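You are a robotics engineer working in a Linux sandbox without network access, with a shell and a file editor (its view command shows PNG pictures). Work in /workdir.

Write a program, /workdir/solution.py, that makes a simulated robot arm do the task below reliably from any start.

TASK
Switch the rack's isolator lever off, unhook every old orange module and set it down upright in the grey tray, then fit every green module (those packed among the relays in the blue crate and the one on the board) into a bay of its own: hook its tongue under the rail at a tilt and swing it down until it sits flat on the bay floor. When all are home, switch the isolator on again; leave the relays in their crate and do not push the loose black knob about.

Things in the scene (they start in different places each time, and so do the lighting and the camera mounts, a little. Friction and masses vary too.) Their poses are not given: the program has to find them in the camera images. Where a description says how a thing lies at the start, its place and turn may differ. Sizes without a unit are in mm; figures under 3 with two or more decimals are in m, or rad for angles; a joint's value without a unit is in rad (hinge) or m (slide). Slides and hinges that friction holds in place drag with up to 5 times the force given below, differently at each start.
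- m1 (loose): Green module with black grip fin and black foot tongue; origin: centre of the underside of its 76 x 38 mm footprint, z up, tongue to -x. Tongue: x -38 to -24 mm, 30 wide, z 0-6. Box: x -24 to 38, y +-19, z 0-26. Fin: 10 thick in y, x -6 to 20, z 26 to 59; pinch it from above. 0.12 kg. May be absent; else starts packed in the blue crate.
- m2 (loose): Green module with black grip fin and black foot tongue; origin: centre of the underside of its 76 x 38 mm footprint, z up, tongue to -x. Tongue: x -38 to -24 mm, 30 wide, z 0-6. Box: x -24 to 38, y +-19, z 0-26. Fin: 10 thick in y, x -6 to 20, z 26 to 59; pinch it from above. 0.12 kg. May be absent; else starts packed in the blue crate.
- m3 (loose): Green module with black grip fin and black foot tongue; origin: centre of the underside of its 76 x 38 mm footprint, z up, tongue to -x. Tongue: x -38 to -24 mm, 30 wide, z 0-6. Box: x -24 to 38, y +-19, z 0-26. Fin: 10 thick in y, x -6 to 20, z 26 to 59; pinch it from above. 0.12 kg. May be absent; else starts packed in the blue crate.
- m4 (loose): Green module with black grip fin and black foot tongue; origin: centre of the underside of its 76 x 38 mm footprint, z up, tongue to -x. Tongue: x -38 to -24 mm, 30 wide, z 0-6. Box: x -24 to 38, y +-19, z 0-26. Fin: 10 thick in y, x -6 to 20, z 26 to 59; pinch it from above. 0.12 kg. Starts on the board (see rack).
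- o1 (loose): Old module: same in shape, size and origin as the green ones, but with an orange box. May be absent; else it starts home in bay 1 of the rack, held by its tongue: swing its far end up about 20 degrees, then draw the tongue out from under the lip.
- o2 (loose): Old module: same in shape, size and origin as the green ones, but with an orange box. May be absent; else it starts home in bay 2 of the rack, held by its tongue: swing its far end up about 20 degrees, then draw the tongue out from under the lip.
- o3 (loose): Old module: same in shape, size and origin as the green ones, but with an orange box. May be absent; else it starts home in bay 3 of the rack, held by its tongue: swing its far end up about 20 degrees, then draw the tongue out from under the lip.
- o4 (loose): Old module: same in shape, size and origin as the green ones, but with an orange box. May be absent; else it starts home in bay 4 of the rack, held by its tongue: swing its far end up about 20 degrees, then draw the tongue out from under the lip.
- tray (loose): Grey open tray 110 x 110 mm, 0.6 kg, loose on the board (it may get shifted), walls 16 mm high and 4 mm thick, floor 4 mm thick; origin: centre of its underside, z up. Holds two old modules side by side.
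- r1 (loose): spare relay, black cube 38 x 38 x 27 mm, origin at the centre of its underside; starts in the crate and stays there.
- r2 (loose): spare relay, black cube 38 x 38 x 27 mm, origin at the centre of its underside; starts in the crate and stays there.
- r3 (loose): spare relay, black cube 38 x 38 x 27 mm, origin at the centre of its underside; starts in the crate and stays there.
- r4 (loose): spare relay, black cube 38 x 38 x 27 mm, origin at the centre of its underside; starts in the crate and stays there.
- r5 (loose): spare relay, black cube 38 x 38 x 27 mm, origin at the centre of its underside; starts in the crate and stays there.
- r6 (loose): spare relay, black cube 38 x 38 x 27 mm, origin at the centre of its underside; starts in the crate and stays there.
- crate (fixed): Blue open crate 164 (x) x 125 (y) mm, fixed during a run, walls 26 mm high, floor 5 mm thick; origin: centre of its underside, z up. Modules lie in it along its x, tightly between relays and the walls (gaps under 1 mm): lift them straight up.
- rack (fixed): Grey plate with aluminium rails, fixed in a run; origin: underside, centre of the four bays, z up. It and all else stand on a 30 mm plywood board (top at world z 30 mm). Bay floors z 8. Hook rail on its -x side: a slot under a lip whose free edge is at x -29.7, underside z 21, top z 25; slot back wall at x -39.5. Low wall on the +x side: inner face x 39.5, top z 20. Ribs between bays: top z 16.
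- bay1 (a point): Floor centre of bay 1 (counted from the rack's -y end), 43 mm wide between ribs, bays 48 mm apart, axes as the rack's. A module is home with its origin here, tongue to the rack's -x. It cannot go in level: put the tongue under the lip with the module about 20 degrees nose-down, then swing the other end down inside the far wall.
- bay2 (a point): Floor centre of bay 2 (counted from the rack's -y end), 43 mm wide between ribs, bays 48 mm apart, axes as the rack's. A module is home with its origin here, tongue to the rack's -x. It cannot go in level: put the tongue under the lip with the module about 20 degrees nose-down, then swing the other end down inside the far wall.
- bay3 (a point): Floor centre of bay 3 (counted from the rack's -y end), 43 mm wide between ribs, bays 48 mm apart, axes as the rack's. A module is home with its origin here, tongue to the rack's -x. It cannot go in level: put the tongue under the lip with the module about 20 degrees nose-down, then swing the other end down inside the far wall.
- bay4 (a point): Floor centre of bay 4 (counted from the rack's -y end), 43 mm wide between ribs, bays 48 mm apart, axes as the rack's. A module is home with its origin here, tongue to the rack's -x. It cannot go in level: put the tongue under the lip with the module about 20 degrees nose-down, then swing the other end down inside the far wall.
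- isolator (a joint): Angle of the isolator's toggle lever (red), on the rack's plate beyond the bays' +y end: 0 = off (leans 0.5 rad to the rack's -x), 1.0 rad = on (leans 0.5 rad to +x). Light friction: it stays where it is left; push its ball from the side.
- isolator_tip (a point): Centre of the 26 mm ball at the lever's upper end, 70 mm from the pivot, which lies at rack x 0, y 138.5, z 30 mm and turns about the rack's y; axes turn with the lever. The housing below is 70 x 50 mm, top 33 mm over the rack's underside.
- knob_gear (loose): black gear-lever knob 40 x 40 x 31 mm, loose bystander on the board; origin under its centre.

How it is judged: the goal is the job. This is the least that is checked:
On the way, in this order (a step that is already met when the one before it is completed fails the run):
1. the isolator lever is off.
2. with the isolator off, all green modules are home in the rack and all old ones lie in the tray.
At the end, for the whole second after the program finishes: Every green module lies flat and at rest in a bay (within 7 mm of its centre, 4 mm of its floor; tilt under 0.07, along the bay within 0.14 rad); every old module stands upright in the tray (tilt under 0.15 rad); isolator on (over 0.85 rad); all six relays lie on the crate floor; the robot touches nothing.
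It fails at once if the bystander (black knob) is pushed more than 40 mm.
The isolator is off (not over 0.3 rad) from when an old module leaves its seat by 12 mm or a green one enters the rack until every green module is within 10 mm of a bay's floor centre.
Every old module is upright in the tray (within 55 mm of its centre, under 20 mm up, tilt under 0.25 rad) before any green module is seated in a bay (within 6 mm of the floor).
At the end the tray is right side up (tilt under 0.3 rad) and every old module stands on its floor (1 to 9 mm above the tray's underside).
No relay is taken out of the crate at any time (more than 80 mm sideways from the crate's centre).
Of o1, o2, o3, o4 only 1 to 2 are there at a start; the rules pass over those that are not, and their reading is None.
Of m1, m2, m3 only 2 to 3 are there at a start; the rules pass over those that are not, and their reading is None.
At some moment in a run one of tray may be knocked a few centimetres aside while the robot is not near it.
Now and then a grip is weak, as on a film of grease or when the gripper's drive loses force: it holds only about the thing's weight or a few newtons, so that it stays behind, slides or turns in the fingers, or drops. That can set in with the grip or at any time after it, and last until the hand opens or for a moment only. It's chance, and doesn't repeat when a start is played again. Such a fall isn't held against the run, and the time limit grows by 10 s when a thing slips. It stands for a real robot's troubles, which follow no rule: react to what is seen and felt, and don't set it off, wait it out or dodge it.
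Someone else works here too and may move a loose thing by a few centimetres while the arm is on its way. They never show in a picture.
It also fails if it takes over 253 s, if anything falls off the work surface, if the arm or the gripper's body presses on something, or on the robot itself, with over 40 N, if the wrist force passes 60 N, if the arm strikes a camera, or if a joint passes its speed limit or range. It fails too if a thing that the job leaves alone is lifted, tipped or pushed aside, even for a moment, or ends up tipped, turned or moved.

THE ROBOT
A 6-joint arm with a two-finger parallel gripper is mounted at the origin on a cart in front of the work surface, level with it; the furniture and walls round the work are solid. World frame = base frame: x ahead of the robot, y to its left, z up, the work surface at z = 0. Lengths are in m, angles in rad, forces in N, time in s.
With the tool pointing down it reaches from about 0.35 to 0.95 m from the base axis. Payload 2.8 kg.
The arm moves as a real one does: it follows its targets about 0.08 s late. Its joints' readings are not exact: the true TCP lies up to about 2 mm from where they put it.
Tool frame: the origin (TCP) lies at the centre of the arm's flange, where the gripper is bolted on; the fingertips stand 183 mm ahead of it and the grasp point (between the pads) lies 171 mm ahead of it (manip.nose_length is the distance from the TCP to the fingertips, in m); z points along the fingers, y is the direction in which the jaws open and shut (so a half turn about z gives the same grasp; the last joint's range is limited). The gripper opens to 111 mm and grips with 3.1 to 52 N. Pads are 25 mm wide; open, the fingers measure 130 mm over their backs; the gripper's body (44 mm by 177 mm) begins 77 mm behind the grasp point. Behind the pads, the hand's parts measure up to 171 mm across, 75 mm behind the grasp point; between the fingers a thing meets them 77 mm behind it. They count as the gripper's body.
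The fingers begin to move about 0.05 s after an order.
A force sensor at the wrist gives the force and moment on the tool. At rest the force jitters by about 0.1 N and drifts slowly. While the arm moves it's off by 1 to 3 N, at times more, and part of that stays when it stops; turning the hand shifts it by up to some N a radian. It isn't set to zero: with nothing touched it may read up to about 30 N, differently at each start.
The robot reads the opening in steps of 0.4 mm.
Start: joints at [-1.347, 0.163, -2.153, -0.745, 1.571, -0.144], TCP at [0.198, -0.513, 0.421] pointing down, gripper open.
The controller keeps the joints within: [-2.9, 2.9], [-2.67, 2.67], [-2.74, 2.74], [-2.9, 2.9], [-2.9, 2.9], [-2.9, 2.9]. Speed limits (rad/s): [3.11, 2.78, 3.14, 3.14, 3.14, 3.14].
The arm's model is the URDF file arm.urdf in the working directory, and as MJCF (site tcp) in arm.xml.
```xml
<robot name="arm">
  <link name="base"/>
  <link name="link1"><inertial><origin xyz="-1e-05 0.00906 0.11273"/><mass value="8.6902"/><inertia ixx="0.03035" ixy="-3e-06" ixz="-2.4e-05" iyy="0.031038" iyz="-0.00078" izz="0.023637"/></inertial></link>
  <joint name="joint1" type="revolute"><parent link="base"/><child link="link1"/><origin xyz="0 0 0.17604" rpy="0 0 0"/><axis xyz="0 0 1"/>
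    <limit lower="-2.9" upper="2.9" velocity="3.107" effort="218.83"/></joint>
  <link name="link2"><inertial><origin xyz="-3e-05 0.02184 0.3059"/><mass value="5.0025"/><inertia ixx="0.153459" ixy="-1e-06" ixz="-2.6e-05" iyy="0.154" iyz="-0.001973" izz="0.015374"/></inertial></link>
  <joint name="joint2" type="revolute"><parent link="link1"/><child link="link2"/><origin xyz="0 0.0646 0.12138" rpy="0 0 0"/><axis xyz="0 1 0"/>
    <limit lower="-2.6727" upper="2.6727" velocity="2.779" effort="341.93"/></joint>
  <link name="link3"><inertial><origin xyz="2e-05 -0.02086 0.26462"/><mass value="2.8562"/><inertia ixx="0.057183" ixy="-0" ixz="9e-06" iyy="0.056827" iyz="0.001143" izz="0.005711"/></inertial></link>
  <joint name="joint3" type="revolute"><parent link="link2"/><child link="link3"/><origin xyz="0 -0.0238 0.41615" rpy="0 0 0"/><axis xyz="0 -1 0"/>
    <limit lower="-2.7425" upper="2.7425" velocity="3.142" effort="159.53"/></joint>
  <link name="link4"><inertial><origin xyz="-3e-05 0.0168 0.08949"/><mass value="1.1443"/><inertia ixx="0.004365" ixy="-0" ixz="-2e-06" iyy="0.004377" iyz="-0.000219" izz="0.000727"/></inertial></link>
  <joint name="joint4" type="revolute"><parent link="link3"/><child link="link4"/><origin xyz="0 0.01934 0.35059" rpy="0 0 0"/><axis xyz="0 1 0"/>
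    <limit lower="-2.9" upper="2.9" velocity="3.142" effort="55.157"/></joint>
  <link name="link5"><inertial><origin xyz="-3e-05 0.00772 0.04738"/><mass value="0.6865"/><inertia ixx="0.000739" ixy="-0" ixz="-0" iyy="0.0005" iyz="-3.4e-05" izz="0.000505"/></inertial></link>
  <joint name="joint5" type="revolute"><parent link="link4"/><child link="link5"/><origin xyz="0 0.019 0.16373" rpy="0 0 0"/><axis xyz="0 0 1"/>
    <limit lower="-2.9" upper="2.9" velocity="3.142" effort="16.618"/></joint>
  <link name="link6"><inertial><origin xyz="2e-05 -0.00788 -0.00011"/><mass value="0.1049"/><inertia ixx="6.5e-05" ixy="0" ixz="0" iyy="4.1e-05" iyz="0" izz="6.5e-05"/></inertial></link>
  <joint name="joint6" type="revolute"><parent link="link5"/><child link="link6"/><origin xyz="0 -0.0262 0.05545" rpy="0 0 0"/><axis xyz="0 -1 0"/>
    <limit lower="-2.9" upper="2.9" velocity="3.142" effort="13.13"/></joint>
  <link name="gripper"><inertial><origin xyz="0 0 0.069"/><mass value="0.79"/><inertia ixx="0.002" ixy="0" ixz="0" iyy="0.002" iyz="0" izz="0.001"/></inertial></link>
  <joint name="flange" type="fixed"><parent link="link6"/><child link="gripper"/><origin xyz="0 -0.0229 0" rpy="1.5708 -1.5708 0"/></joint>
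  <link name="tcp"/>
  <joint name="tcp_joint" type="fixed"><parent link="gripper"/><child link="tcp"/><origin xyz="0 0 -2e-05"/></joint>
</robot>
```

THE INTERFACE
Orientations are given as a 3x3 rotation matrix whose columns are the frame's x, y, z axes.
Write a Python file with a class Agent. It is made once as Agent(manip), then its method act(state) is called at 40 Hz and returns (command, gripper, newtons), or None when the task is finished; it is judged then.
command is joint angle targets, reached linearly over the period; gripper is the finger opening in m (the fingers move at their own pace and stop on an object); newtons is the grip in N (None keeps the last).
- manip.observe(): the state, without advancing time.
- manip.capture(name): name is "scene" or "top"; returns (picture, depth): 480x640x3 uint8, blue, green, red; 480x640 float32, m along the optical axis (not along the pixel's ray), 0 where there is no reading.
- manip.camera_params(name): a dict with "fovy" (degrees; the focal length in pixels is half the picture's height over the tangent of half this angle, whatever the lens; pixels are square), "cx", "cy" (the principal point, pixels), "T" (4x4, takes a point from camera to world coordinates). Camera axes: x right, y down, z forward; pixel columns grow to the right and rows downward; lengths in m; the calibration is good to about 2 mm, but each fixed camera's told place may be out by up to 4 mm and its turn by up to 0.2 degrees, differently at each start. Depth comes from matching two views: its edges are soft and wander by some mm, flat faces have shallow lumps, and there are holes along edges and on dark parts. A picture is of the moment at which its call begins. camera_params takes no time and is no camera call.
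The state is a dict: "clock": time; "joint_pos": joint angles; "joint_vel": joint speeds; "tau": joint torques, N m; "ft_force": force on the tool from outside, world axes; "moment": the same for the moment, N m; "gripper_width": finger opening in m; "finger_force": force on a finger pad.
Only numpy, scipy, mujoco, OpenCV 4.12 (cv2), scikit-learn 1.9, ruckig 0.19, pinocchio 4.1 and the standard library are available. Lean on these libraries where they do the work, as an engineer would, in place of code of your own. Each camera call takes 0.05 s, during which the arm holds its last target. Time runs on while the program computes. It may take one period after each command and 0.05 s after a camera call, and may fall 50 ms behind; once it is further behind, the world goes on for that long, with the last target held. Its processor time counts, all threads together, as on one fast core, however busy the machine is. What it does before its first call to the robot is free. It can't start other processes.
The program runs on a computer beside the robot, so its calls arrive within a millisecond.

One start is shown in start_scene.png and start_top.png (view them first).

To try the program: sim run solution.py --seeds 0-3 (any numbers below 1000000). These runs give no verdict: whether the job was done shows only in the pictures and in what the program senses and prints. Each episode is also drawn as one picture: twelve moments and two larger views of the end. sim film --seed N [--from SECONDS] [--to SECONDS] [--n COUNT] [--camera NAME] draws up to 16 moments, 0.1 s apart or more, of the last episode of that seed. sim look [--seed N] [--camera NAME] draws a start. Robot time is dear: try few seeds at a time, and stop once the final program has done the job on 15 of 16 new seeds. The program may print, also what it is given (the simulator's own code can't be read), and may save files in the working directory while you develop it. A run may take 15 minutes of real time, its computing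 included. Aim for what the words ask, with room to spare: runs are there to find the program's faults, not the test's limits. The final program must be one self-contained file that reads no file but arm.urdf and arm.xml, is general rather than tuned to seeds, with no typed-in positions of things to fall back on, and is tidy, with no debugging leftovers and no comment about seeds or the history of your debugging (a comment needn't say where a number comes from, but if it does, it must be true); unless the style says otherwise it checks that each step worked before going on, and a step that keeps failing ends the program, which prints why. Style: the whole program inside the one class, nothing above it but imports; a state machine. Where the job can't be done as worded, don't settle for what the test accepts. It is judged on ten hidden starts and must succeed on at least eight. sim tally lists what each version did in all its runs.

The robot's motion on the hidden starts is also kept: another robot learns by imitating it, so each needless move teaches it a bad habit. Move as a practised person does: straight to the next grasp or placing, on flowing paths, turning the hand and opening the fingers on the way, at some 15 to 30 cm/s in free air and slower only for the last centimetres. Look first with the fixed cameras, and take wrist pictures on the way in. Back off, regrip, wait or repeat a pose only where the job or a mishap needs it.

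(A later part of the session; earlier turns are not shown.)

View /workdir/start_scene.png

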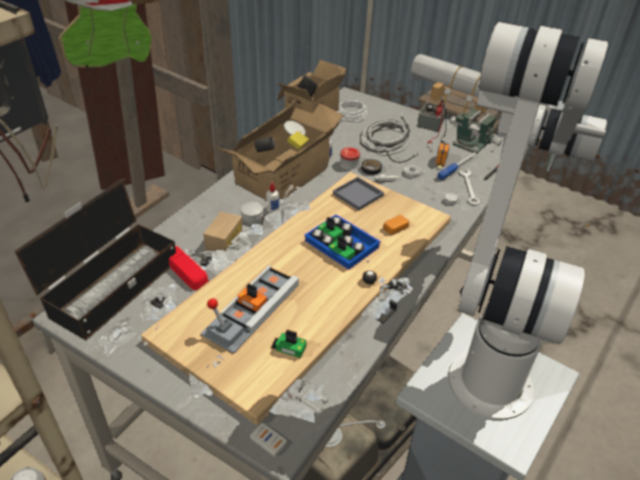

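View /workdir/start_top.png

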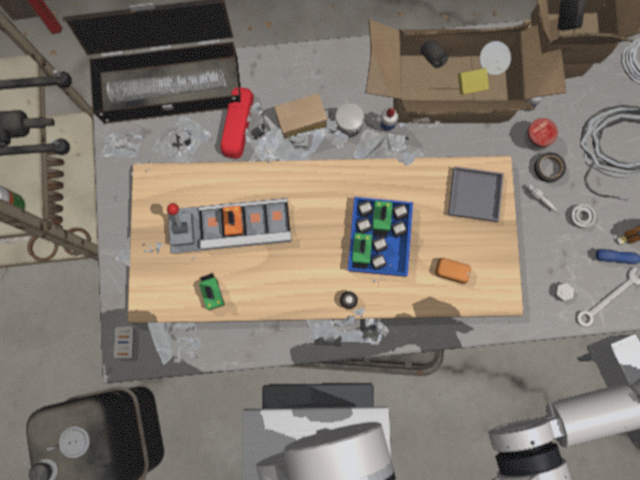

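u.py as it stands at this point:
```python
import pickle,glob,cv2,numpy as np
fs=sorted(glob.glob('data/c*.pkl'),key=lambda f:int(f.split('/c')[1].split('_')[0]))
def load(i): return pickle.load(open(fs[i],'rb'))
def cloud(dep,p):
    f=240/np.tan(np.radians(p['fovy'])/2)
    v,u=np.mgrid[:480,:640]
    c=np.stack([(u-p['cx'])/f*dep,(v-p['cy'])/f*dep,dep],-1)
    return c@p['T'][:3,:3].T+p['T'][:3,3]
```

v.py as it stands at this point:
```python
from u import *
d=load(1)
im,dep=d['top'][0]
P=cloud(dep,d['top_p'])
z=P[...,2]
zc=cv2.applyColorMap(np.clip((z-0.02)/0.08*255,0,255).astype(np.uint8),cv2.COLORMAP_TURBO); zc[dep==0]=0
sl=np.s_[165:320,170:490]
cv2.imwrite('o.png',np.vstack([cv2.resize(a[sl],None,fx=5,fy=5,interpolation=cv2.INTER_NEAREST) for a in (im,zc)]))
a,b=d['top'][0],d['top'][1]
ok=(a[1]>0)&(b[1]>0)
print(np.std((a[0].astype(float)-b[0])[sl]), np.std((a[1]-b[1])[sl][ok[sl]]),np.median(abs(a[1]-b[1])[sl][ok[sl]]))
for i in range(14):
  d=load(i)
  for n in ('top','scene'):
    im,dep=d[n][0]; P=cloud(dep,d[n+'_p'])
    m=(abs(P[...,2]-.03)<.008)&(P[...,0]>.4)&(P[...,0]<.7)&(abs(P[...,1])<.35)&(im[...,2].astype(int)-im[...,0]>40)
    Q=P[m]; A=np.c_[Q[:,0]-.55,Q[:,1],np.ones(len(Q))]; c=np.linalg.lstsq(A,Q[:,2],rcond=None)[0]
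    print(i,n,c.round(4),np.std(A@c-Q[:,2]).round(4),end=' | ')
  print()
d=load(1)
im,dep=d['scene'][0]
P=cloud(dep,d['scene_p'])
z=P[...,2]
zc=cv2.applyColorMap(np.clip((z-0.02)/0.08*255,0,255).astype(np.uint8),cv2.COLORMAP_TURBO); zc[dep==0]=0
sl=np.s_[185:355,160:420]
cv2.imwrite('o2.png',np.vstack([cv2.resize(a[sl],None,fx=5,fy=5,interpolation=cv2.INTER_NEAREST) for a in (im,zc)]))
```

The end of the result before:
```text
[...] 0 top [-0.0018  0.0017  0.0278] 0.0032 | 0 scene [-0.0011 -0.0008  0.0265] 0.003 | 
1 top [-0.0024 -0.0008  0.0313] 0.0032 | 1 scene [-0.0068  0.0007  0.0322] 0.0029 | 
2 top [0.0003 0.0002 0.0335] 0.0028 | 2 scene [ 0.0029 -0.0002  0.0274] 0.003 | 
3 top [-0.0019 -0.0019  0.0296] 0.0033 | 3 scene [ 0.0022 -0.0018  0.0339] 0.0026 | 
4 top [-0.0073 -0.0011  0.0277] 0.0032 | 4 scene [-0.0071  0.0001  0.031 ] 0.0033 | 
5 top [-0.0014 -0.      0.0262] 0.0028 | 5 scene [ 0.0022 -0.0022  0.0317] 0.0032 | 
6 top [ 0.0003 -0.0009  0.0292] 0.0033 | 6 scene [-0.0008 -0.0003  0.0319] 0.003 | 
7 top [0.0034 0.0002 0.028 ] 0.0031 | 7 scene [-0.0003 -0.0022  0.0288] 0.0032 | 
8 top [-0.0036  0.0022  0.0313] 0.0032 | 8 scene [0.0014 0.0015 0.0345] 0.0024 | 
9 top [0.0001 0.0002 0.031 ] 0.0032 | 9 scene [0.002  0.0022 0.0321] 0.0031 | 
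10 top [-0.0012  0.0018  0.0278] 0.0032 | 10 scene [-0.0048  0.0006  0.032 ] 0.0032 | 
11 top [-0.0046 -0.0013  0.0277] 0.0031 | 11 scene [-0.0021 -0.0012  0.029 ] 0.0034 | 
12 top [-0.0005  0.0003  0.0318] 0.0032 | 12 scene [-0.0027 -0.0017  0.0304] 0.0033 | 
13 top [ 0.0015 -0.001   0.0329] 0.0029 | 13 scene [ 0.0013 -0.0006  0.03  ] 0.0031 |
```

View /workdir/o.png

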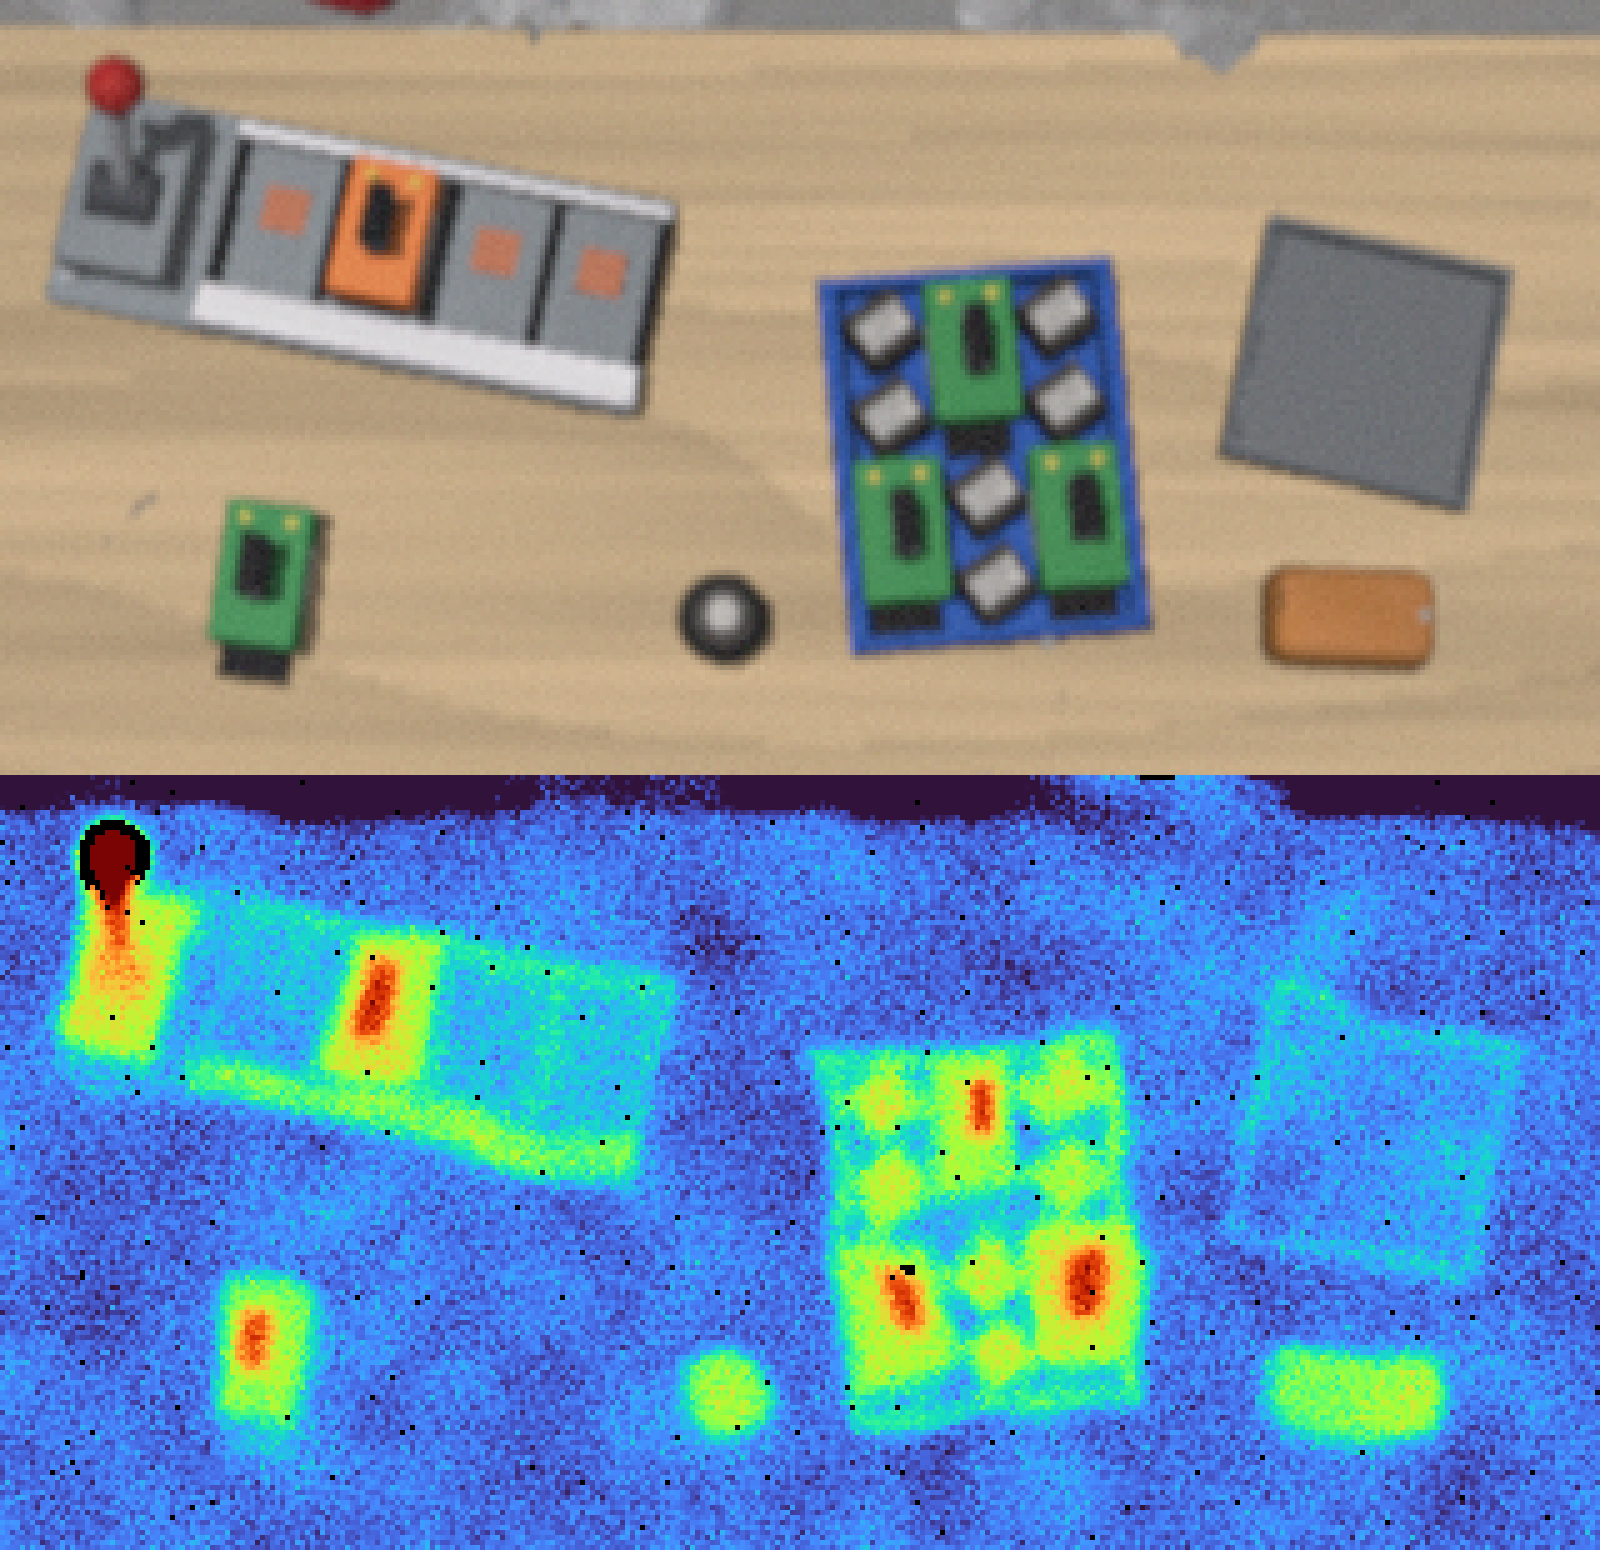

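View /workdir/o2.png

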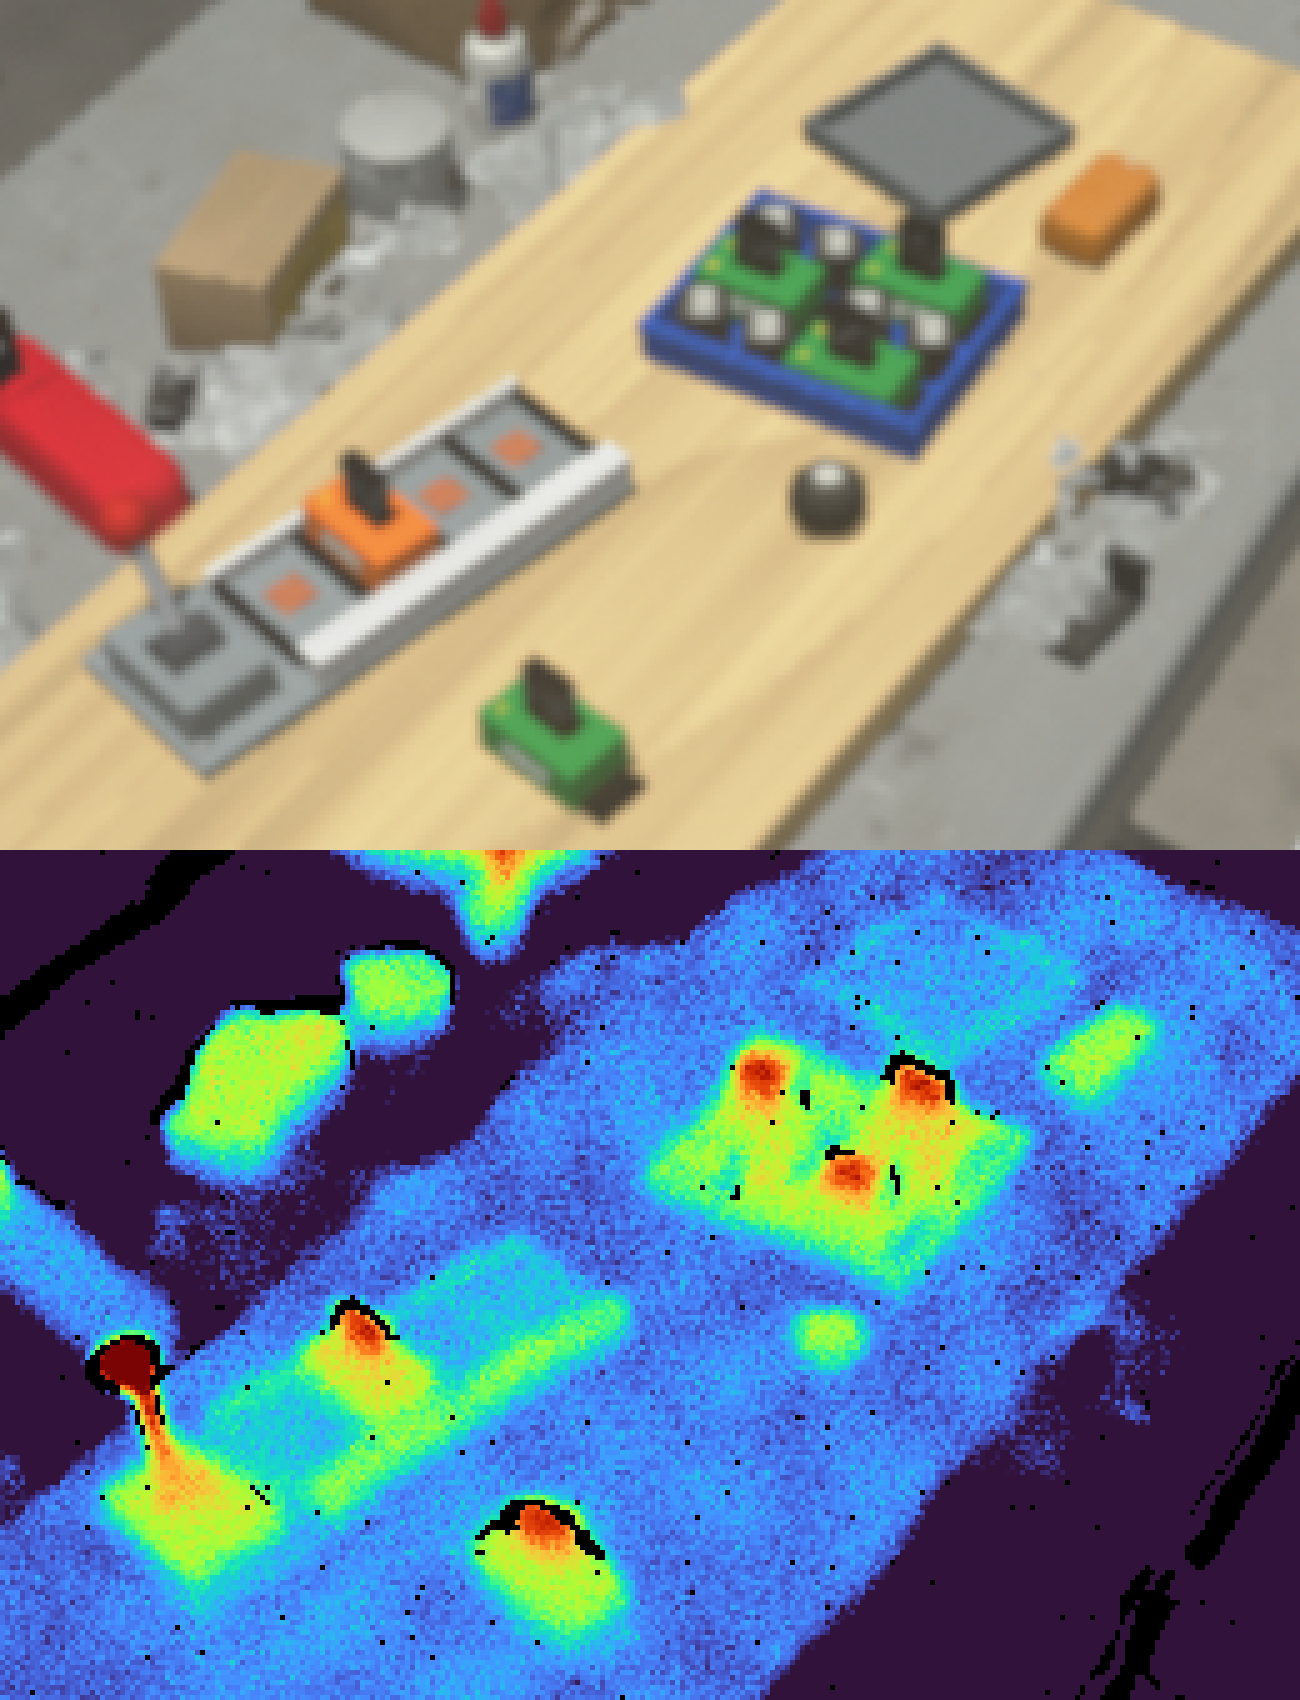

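```bash
cd /workdir; mkdir -p d2; cat > probe.py <<'E'
import numpy as np, pickle, mujoco
from scipy.spatial.transform import Rotation as Ro
class Agent:
    def __init__(s, manip):
        s.m=manip; s.M=mujoco.MjModel.from_xml_path('arm.xml'); s.D=mujoco.MjData(s.M); s.g=None; s.log=[]
    def fk(s,q):
        s.D.qpos[:]=q; mujoco.mj_kinematics(s.M,s.D); mujoco.mj_comPos(s.M,s.D)
        R=s.D.site_xmat[0].reshape(3,3).copy(); return s.D.site_xpos[0]+R[:,2]*.171,R
    def ik(s,p,R,q):
        q=q.copy()
        for i in range(5):
            a,B=s.fk(q); J=np.zeros((6,6)); mujoco.mj_jac(s.M,s.D,J[:3],J[3:],a,s.M.site_bodyid[0])
            q+=np.linalg.solve(J,np.r_[p-a,Ro.from_matrix(R@B.T).as_rotvec()])
        return q
    def go(s,p,R,T,w):
        a,B=s.fk(s.q); rv=Ro.from_matrix(R@B.T).as_rotvec(); n=int(T*40)
        for i in range(1,n+13):
            t=min(i/n,1); u=t**3*(10-15*t+6*t*t)
            s.q=s.ik(a+u*(np.array(p)-a),Ro.from_rotvec(u*rv).as_matrix()@B,s.q)
            yield s.q,w,20
    def run(s):
        s.q=s.st['joint_pos'].copy(); print(s.fk(s.q))
        R0=s.fk(s.q)[1]
        D=np.diag([-1.,1,-1]) if R0[0,0]<0 else np.diag([1.,-1,-1])
        tilt=Ro.from_euler('y',-20,degrees=True).as_matrix()
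        out=[]
        for p,R,T,w in [((.58,-.3,.16),D,2,.04),((.55,0,.16),D,1.5,.04),((.62,.12,.15),tilt@D,1.5,.01),((.5,.24,.12),D,1.5,.0)]:
            yield from s.go(p,R,T,w)
            print(s.q.round(2))
            out.append({n:s.m.capture(n) for n in('top','scene')})
        pickle.dump((out,s.log),open('d2/p.pkl','wb'))
    def act(s, st):
        s.st=st
        if s.g is None: s.g=s.run()
        r=next(s.g,None)
        s.log.append((st,s.q.copy()))
        return r
E
sim run probe.py --seeds 0; cat > v.py <<'E'
from u import *
out,log=pickle.load(open('d2/p.pkl','rb'))
cv2.imwrite('o.png',np.vstack([np.hstack([cv2.resize(o[n][0][60:380,120:540],None,fx=1.6,fy=1.6) for n in ('top','scene')]) for o in out]))
for st,q in log[::6]: print(round(st['clock'],2),st['ft_force'].round(2),st['moment'].round(3),round(st['gripper_width'],4),round(st['finger_force'],1),((st['joint_pos']-q)*1e3).round(1))
E
python v.py; ls pics
```

View /workdir/o.png

```text
seed 0: ran (9.4 s)
  peaks (forces smoothed over 0.04 s; joint_speed as a share of its limit): {'wrist_N': 1.15, 'joint_speed': 0.25}
  printed:
    (array([ 0.19765628, -0.5127984 ,  0.24964528]), array([[ 3.59567655e-01, -9.33118953e-01, -3.46990627e-04],
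           [-9.33117668e-01, -3.59567742e-01,  1.56720165e-03],
           [-1.58715220e-03, -2.39731935e-04, -9.99998712e-01]]))
    [-0.6   0.53 -1.94 -0.9   1.57 -0.6 ]
    [-0.14  0.37 -2.25 -1.05  1.57 -0.14]
    [ 0.07  0.68 -2.22 -1.67  1.55  0.07]
    [ 0.3   0.49 -2.26 -1.18  1.57  0.3 ]
seed 0 drawn, picture: /workdir/pics/film_15_0.png
1 run
0.0 [  4.06   7.63 -12.77] [ 0.25  -0.019  0.069] 0.1108 0.0 [-0. -0.  0.  0. -0.  0.]
0.15 [  4.04   7.72 -12.82] [ 0.255 -0.019  0.07 ] 0.1032 0.0 [-4.5 -0.3  1.7  2.  -0.   2.5]
0.3 [  2.86   7.15 -12.11] [0.205 0.042 0.071] 0.0856 0.0 [-20.2  -1.9   8.9  11.   -0.    9.2]
0.45 [  3.66   7.53 -12.02] [0.227 0.043 0.066] 0.0671 0.0 [-35.1  -7.5  11.1  15.6  -0.   16.6]
0.6 [  2.15   7.19 -12.64] [0.216 0.035 0.061] 0.0487 0.0 [-50.6 -16.   10.2  21.   -0.1  24.2]
0.75 [  0.81   6.22 -11.71] [0.218 0.025 0.058] 0.0404 0.0 [-64.9 -25.9   4.2  24.6  -0.1  30.5]
0.9 [  2.22   6.24 -12.85] [0.185 0.008 0.048] 0.0401 0.0 [-73.  -37.2  -8.5  23.7  -0.1  35.4]
1.05 [  2.92   8.09 -12.66] [0.193 0.    0.029] 0.0401 0.0 [-72.6 -45.5 -31.   19.1  -0.1  38.9]
1.2 [  4.38   8.97 -13.51] [ 0.166 -0.038  0.018] 0.0401 0.0 [-64.4 -47.7 -41.7  10.8  -0.   40.2]
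1.35 [  2.2    8.9  -15.06] [ 0.15  -0.057  0.017] 0.0401 0.0 [-51.  -43.4 -46.1   3.4  -0.   37.7]
1.5 [  3.38   8.88 -13.08] [ 0.162 -0.064  0.013] 0.0401 0.0 [-35.4 -34.2 -42.3  -1.7  -0.   30.9]
1.65 [  3.19   8.49 -12.27] [ 0.17  -0.081 -0.003] 0.0401 0.0 [-20.2 -22.4 -31.8  -7.2   0.   20.6]
1.8 [  2.43   7.53 -13.14] [ 0.137 -0.084  0.001] 0.0401 0.0 [ -8.1 -10.  -15.   -7.8   0.    9.5]
1.95 [  3.33   7.44 -13.21] [ 0.149 -0.072 -0.003] 0.0401 0.0 [-1.1 -2.  -3.9 -3.   0.   1.8]
2.1 [  2.34   7.19 -13.13] [ 0.128 -0.045 -0.002] 0.0401 0.0 [-0.3 -1.  -1.1 -1.4 -0.   0.1]
2.25 [  2.2    7.42 -13.3 ] [ 0.126 -0.035 -0.011] 0.0401 0.0 [-0.3 -1.  -0.6 -0.7  0.  -0. ]
2.5 [  2.19   7.29 -13.1 ] [ 0.135 -0.046  0.004] 0.0401 0.0 [-2.1  0.3  2.4  1.   0.  -1.8]
2.65 [  3.26   6.1  -11.78] [ 0.047 -0.087 -0.   ] 0.0401 0.0 [-12.4  10.9  22.8  11.3  -0.  -13.5]
2.8 [  3.28   6.21 -14.53] [ 0.057 -0.058 -0.01 ] 0.0401 0.0 [-26.7  26.2  37.1  22.2  -0.  -25.8]
2.95 [  3.17   6.57 -12.05] [ 0.078 -0.06  -0.004] 0.0401 0.0 [-41.3  27.9  45.6  25.4  -0.  -40.4]
3.1 [  3.63   8.12 -12.2 ] [ 0.102 -0.06  -0.001] 0.0401 0.0 [-53.2  26.4  45.4  25.2  -0.  -52.2]
3.25 [  2.64   6.57 -12.29] [ 0.129 -0.052 -0.007] 0.0401 0.0 [-57.5  20.8  35.8  20.7   0.  -57.1]
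3.4 [  1.57   6.56 -12.05] [ 0.163 -0.043  0.001] 0.0401 0.0 [-51.2  13.3  22.8  14.6   0.  -52.1]
3.55 [  2.87   6.63 -13.99] [ 0.172 -0.036  0.005] 0.0401 0.0 [-35.2   7.4  11.9   9.4   0.  -37.9]
3.7 [  2.36   7.28 -12.68] [ 0.178 -0.051 -0.006] 0.0401 0.0 [-15.2   4.3   5.3   6.    0.  -19.1]
3.85 [  2.55   7.28 -12.68] [ 0.168 -0.034 -0.002] 0.0401 0.0 [-1.2  2.1  1.6  2.4  0.  -4.1]
4.0 [  1.95   7.38 -12.95] [ 0.13  -0.033 -0.005] 0.0401 0.0 [ 0.5  0.9  0.6  1.  -0.  -0.4]
4.15 [  2.19   7.39 -12.84] [ 0.138 -0.047 -0.002] 0.0401 0.0 [ 0.5  0.5  0.3  0.5  0.  -0.1]
4.4 [  2.13   7.29 -12.98] [ 0.126 -0.047 -0.007] 0.0372 0.0 [-0.6 -1.   0.5  3.2 -0.2 -1. ]
4.55 [  2.85   7.28 -13.49] [ 0.103 -0.018  0.002] 0.0206 0.0 [ -8.7 -10.2   2.4  19.8  -2.2  -6.4]
4.7 [  2.09   6.15 -12.3 ] [ 0.124  0.    -0.004] 0.0105 0.0 [-16.8 -25.8   4.3  42.7  -3.9 -14.2]
4.85 [  2.54   5.88 -13.5 ] [0.102 0.045 0.007] 0.0101 0.0 [-23.8 -35.8   3.4  64.5  -3.2 -21.5]
5.0 [  3.16   6.15 -13.02] [0.115 0.113 0.029] 0.0101 0.0 [-28.1 -44.4  -0.7  76.2  -0.4 -25.7]
5.15 [  0.44   6.36 -14.19] [0.118 0.17  0.046] 0.0101 0.0 [-28.1 -47.   -9.   74.3   6.2 -25.6]
5.3 [  3.22   6.72 -13.94] [0.133 0.233 0.06 ] 0.0101 0.0 [-23.6 -41.3 -19.6  60.6   9.5 -21.3]
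5.45 [  2.14   7.28 -12.87] [0.134 0.282 0.074] 0.0101 0.0 [-16.  -29.3 -18.7  39.5   8.9 -14.2]
5.6 [  2.11   7.49 -13.05] [0.135 0.337 0.085] 0.0101 0.0 [ -7.5 -15.5 -14.3  18.2   6.1  -6.7]
5.75 [  2.85   6.99 -13.02] [0.12  0.321 0.083] 0.0101 0.0 [-1.3 -4.4 -5.7  3.2  2.1 -1.3]
5.9 [  2.6    6.77 -13.08] [0.097 0.353 0.08 ] 0.0101 0.0 [-0.3 -2.  -2.2 -0.1  0.8 -0. ]
6.05 [  2.47   7.07 -13.27] [0.108 0.344 0.078] 0.0101 0.0 [-0.3 -2.  -1.1 -0.1  0.4  0. ]
6.3 [  2.39   7.   -13.54] [0.106 0.358 0.079] 0.0072 0.0 [-1.4  0.9  0.4 -2.4  0.4 -1.1]
6.45 [  2.54   7.08 -13.35] [0.089 0.337 0.075] 0.0004 0.0 [ -7.6  10.6   6.3 -20.5   1.4  -6.5]
6.6 [  2.6    6.1  -13.58] [0.078 0.288 0.055] 0.0004 0.0 [-15.8  24.9  15.5 -35.1   2.4 -14.5]
6.75 [  2.79   6.45 -12.79] [0.094 0.258 0.063] 0.0004 0.0 [-23.   27.4  14.3 -50.9   1.7 -22.4]
6.9 [  1.95   6.7  -11.01] [0.111 0.201 0.048] 0.0004 0.0 [-27.6  28.2  11.7 -62.5  -1.  -27.5]
7.05 [  2.52   6.28 -12.2 ] [0.126 0.146 0.037] 0.0004 0.0 [-27.6  24.7   7.  -64.4  -7.4 -28.2]
7.2 [  2.07   7.33 -12.53] [0.142 0.065 0.026] 0.0004 0.0 [-23.   17.7   3.2 -55.7 -11.2 -24. ]
7.35 [  3.3    7.19 -12.03] [0.151 0.027 0.007] 0.0004 0.0 [-15.   10.7  -0.7 -39.2 -10.6 -16.4]
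7.5 [  2.25   7.67 -12.56] [ 0.168 -0.019 -0.005] 0.0004 0.0 [ -6.1   5.4  -3.5 -19.9  -7.1  -7.9]
7.65 [  1.98   6.95 -13.07] [ 0.139 -0.025 -0.007] 0.0004 0.0 [-0.3  1.8 -4.2 -4.5 -2.7 -1.5]
7.8 [  2.85   7.53 -12.89] [ 0.136 -0.054 -0.005] 0.0004 0.0 [ 0.3  0.9 -1.5 -0.9 -1.1 -0. ]
7.95 [  2.67   7.25 -12.87] [ 0.13  -0.053 -0.005] 0.0004 0.0 [ 0.3  0.7 -0.7 -0.4 -0.6  0. ]
film_15_0.png
```

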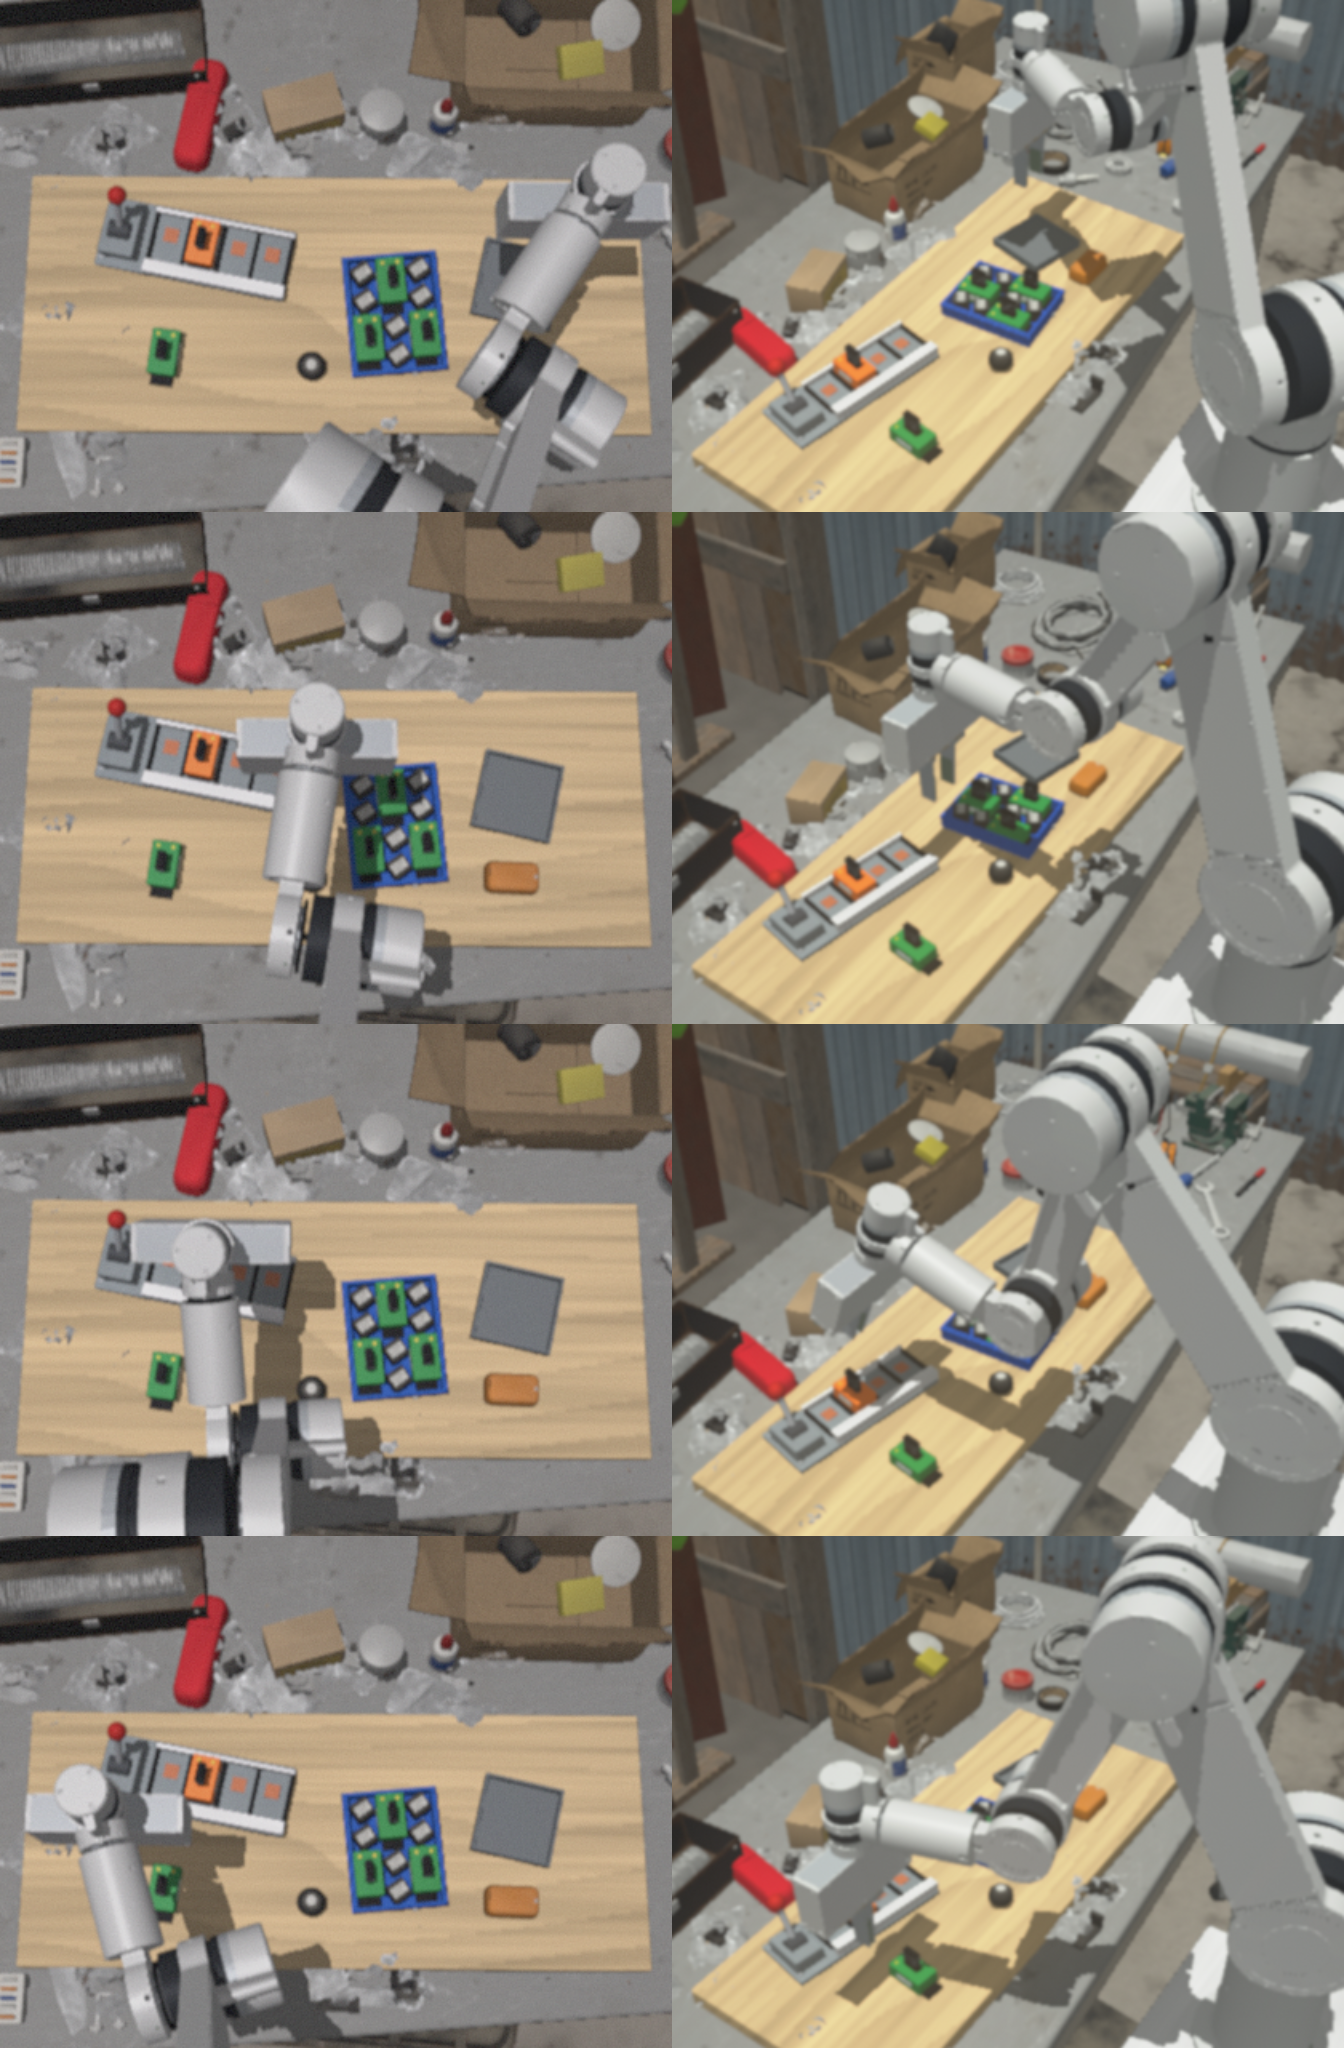

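```bash
cd /workdir; sim look --seed 0; ls pics; python -c "
import cv2,glob
for f in glob.glob('pics/*'): print(f,cv2.imread(f).shape)"
cat > v.py <<'E'
from u import *
def proj(P,p):
    f=240/np.tan(np.radians(p['fovy'])/2); c=(P-p['T'][:3,3])@p['T'][:3,:3]
    return np.stack([c[...,0]/c[...,2]*f+p['cx'],c[...,1]/c[...,2]*f+p['cy']],-1).astype(np.float32)
rows=[]
for i in (0,3,4,11):
  d=load(i); im=np.mean([a[0] for a in d['top']],0).astype(np.uint8)
  X,Y=np.meshgrid(np.arange(.72,.42,-.0005),np.arange(.42,-.25,-.0005),indexing='ij')
  uv=proj(np.stack([X,Y,X*0+.045],-1),d['top_p'])
  rows.append(cv2.remap(im,uv[...,0],uv[...,1],cv2.INTER_CUBIC))
cv2.imwrite('o.png',np.vstack(rows[:3]))
E
python v.py
```

View /workdir/o.png

View /workdir/pics/film_15_0.png

```text
picture: /workdir/pics/look_1.png
film_15_0.png
look_1.png
pics/film_15_0.png (1125, 1200, 3)
pics/look_1.png (480, 640, 3)
```

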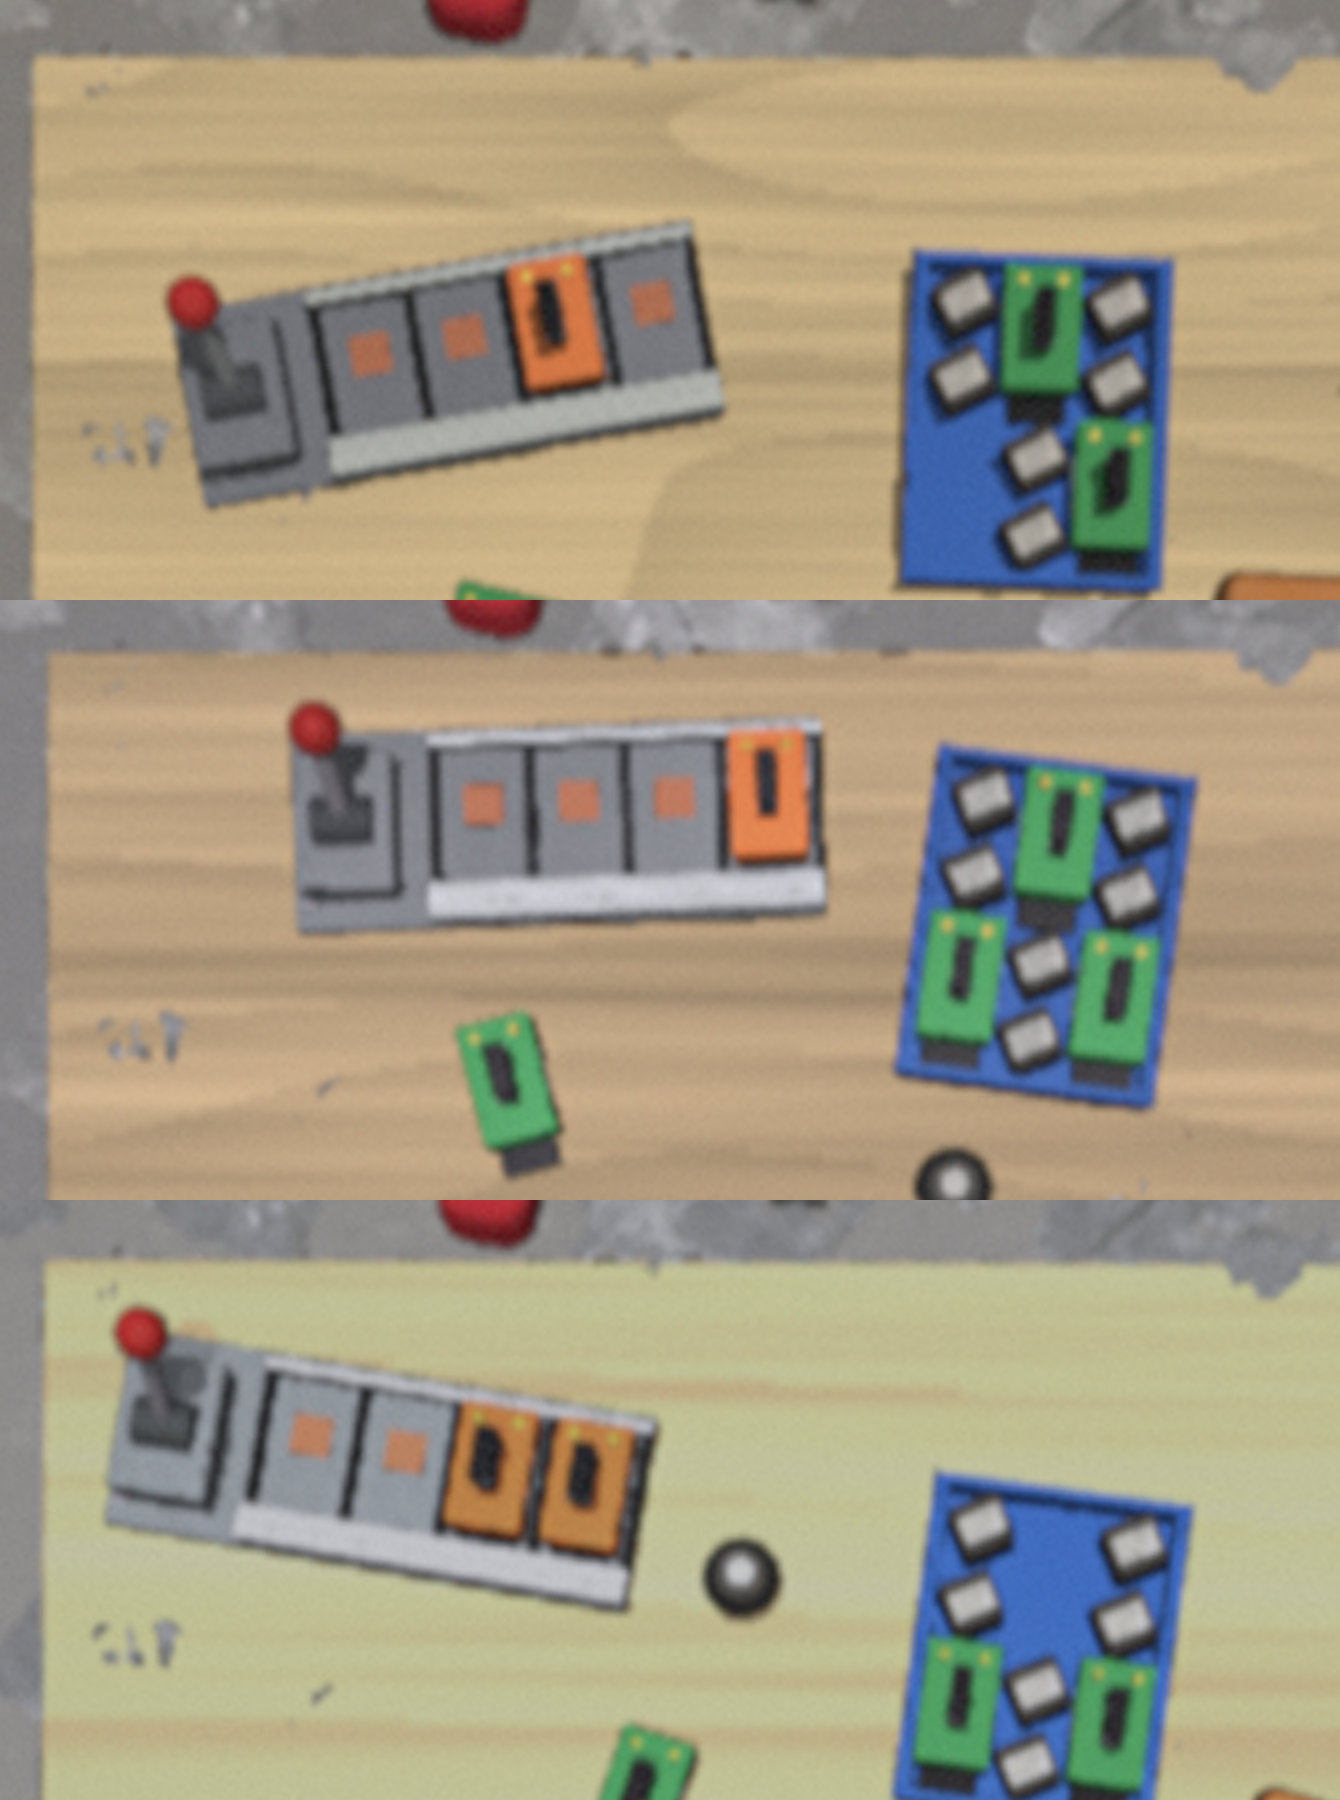

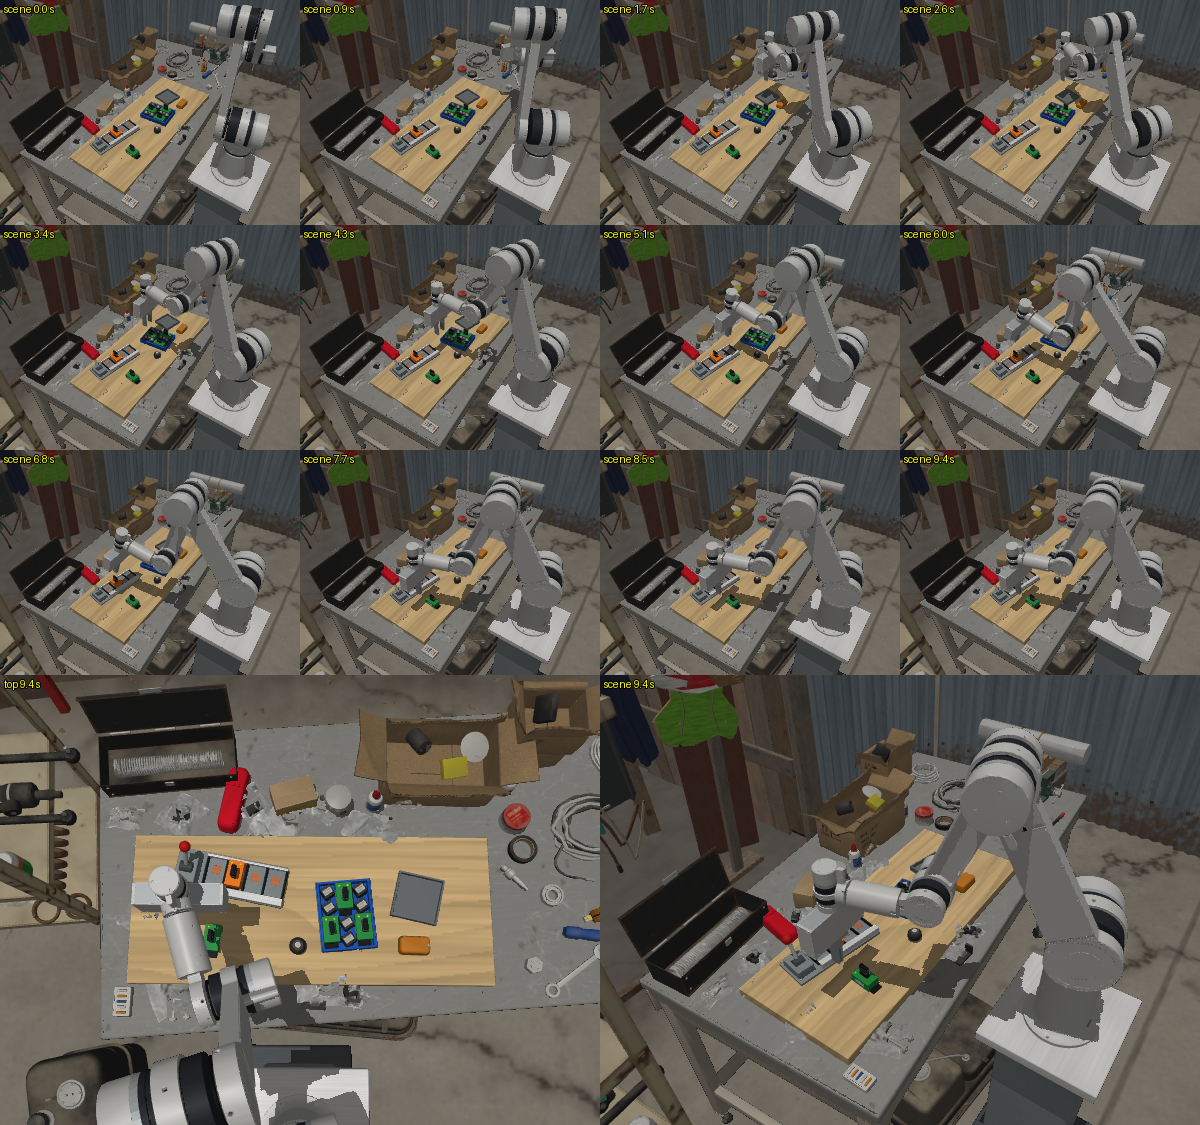

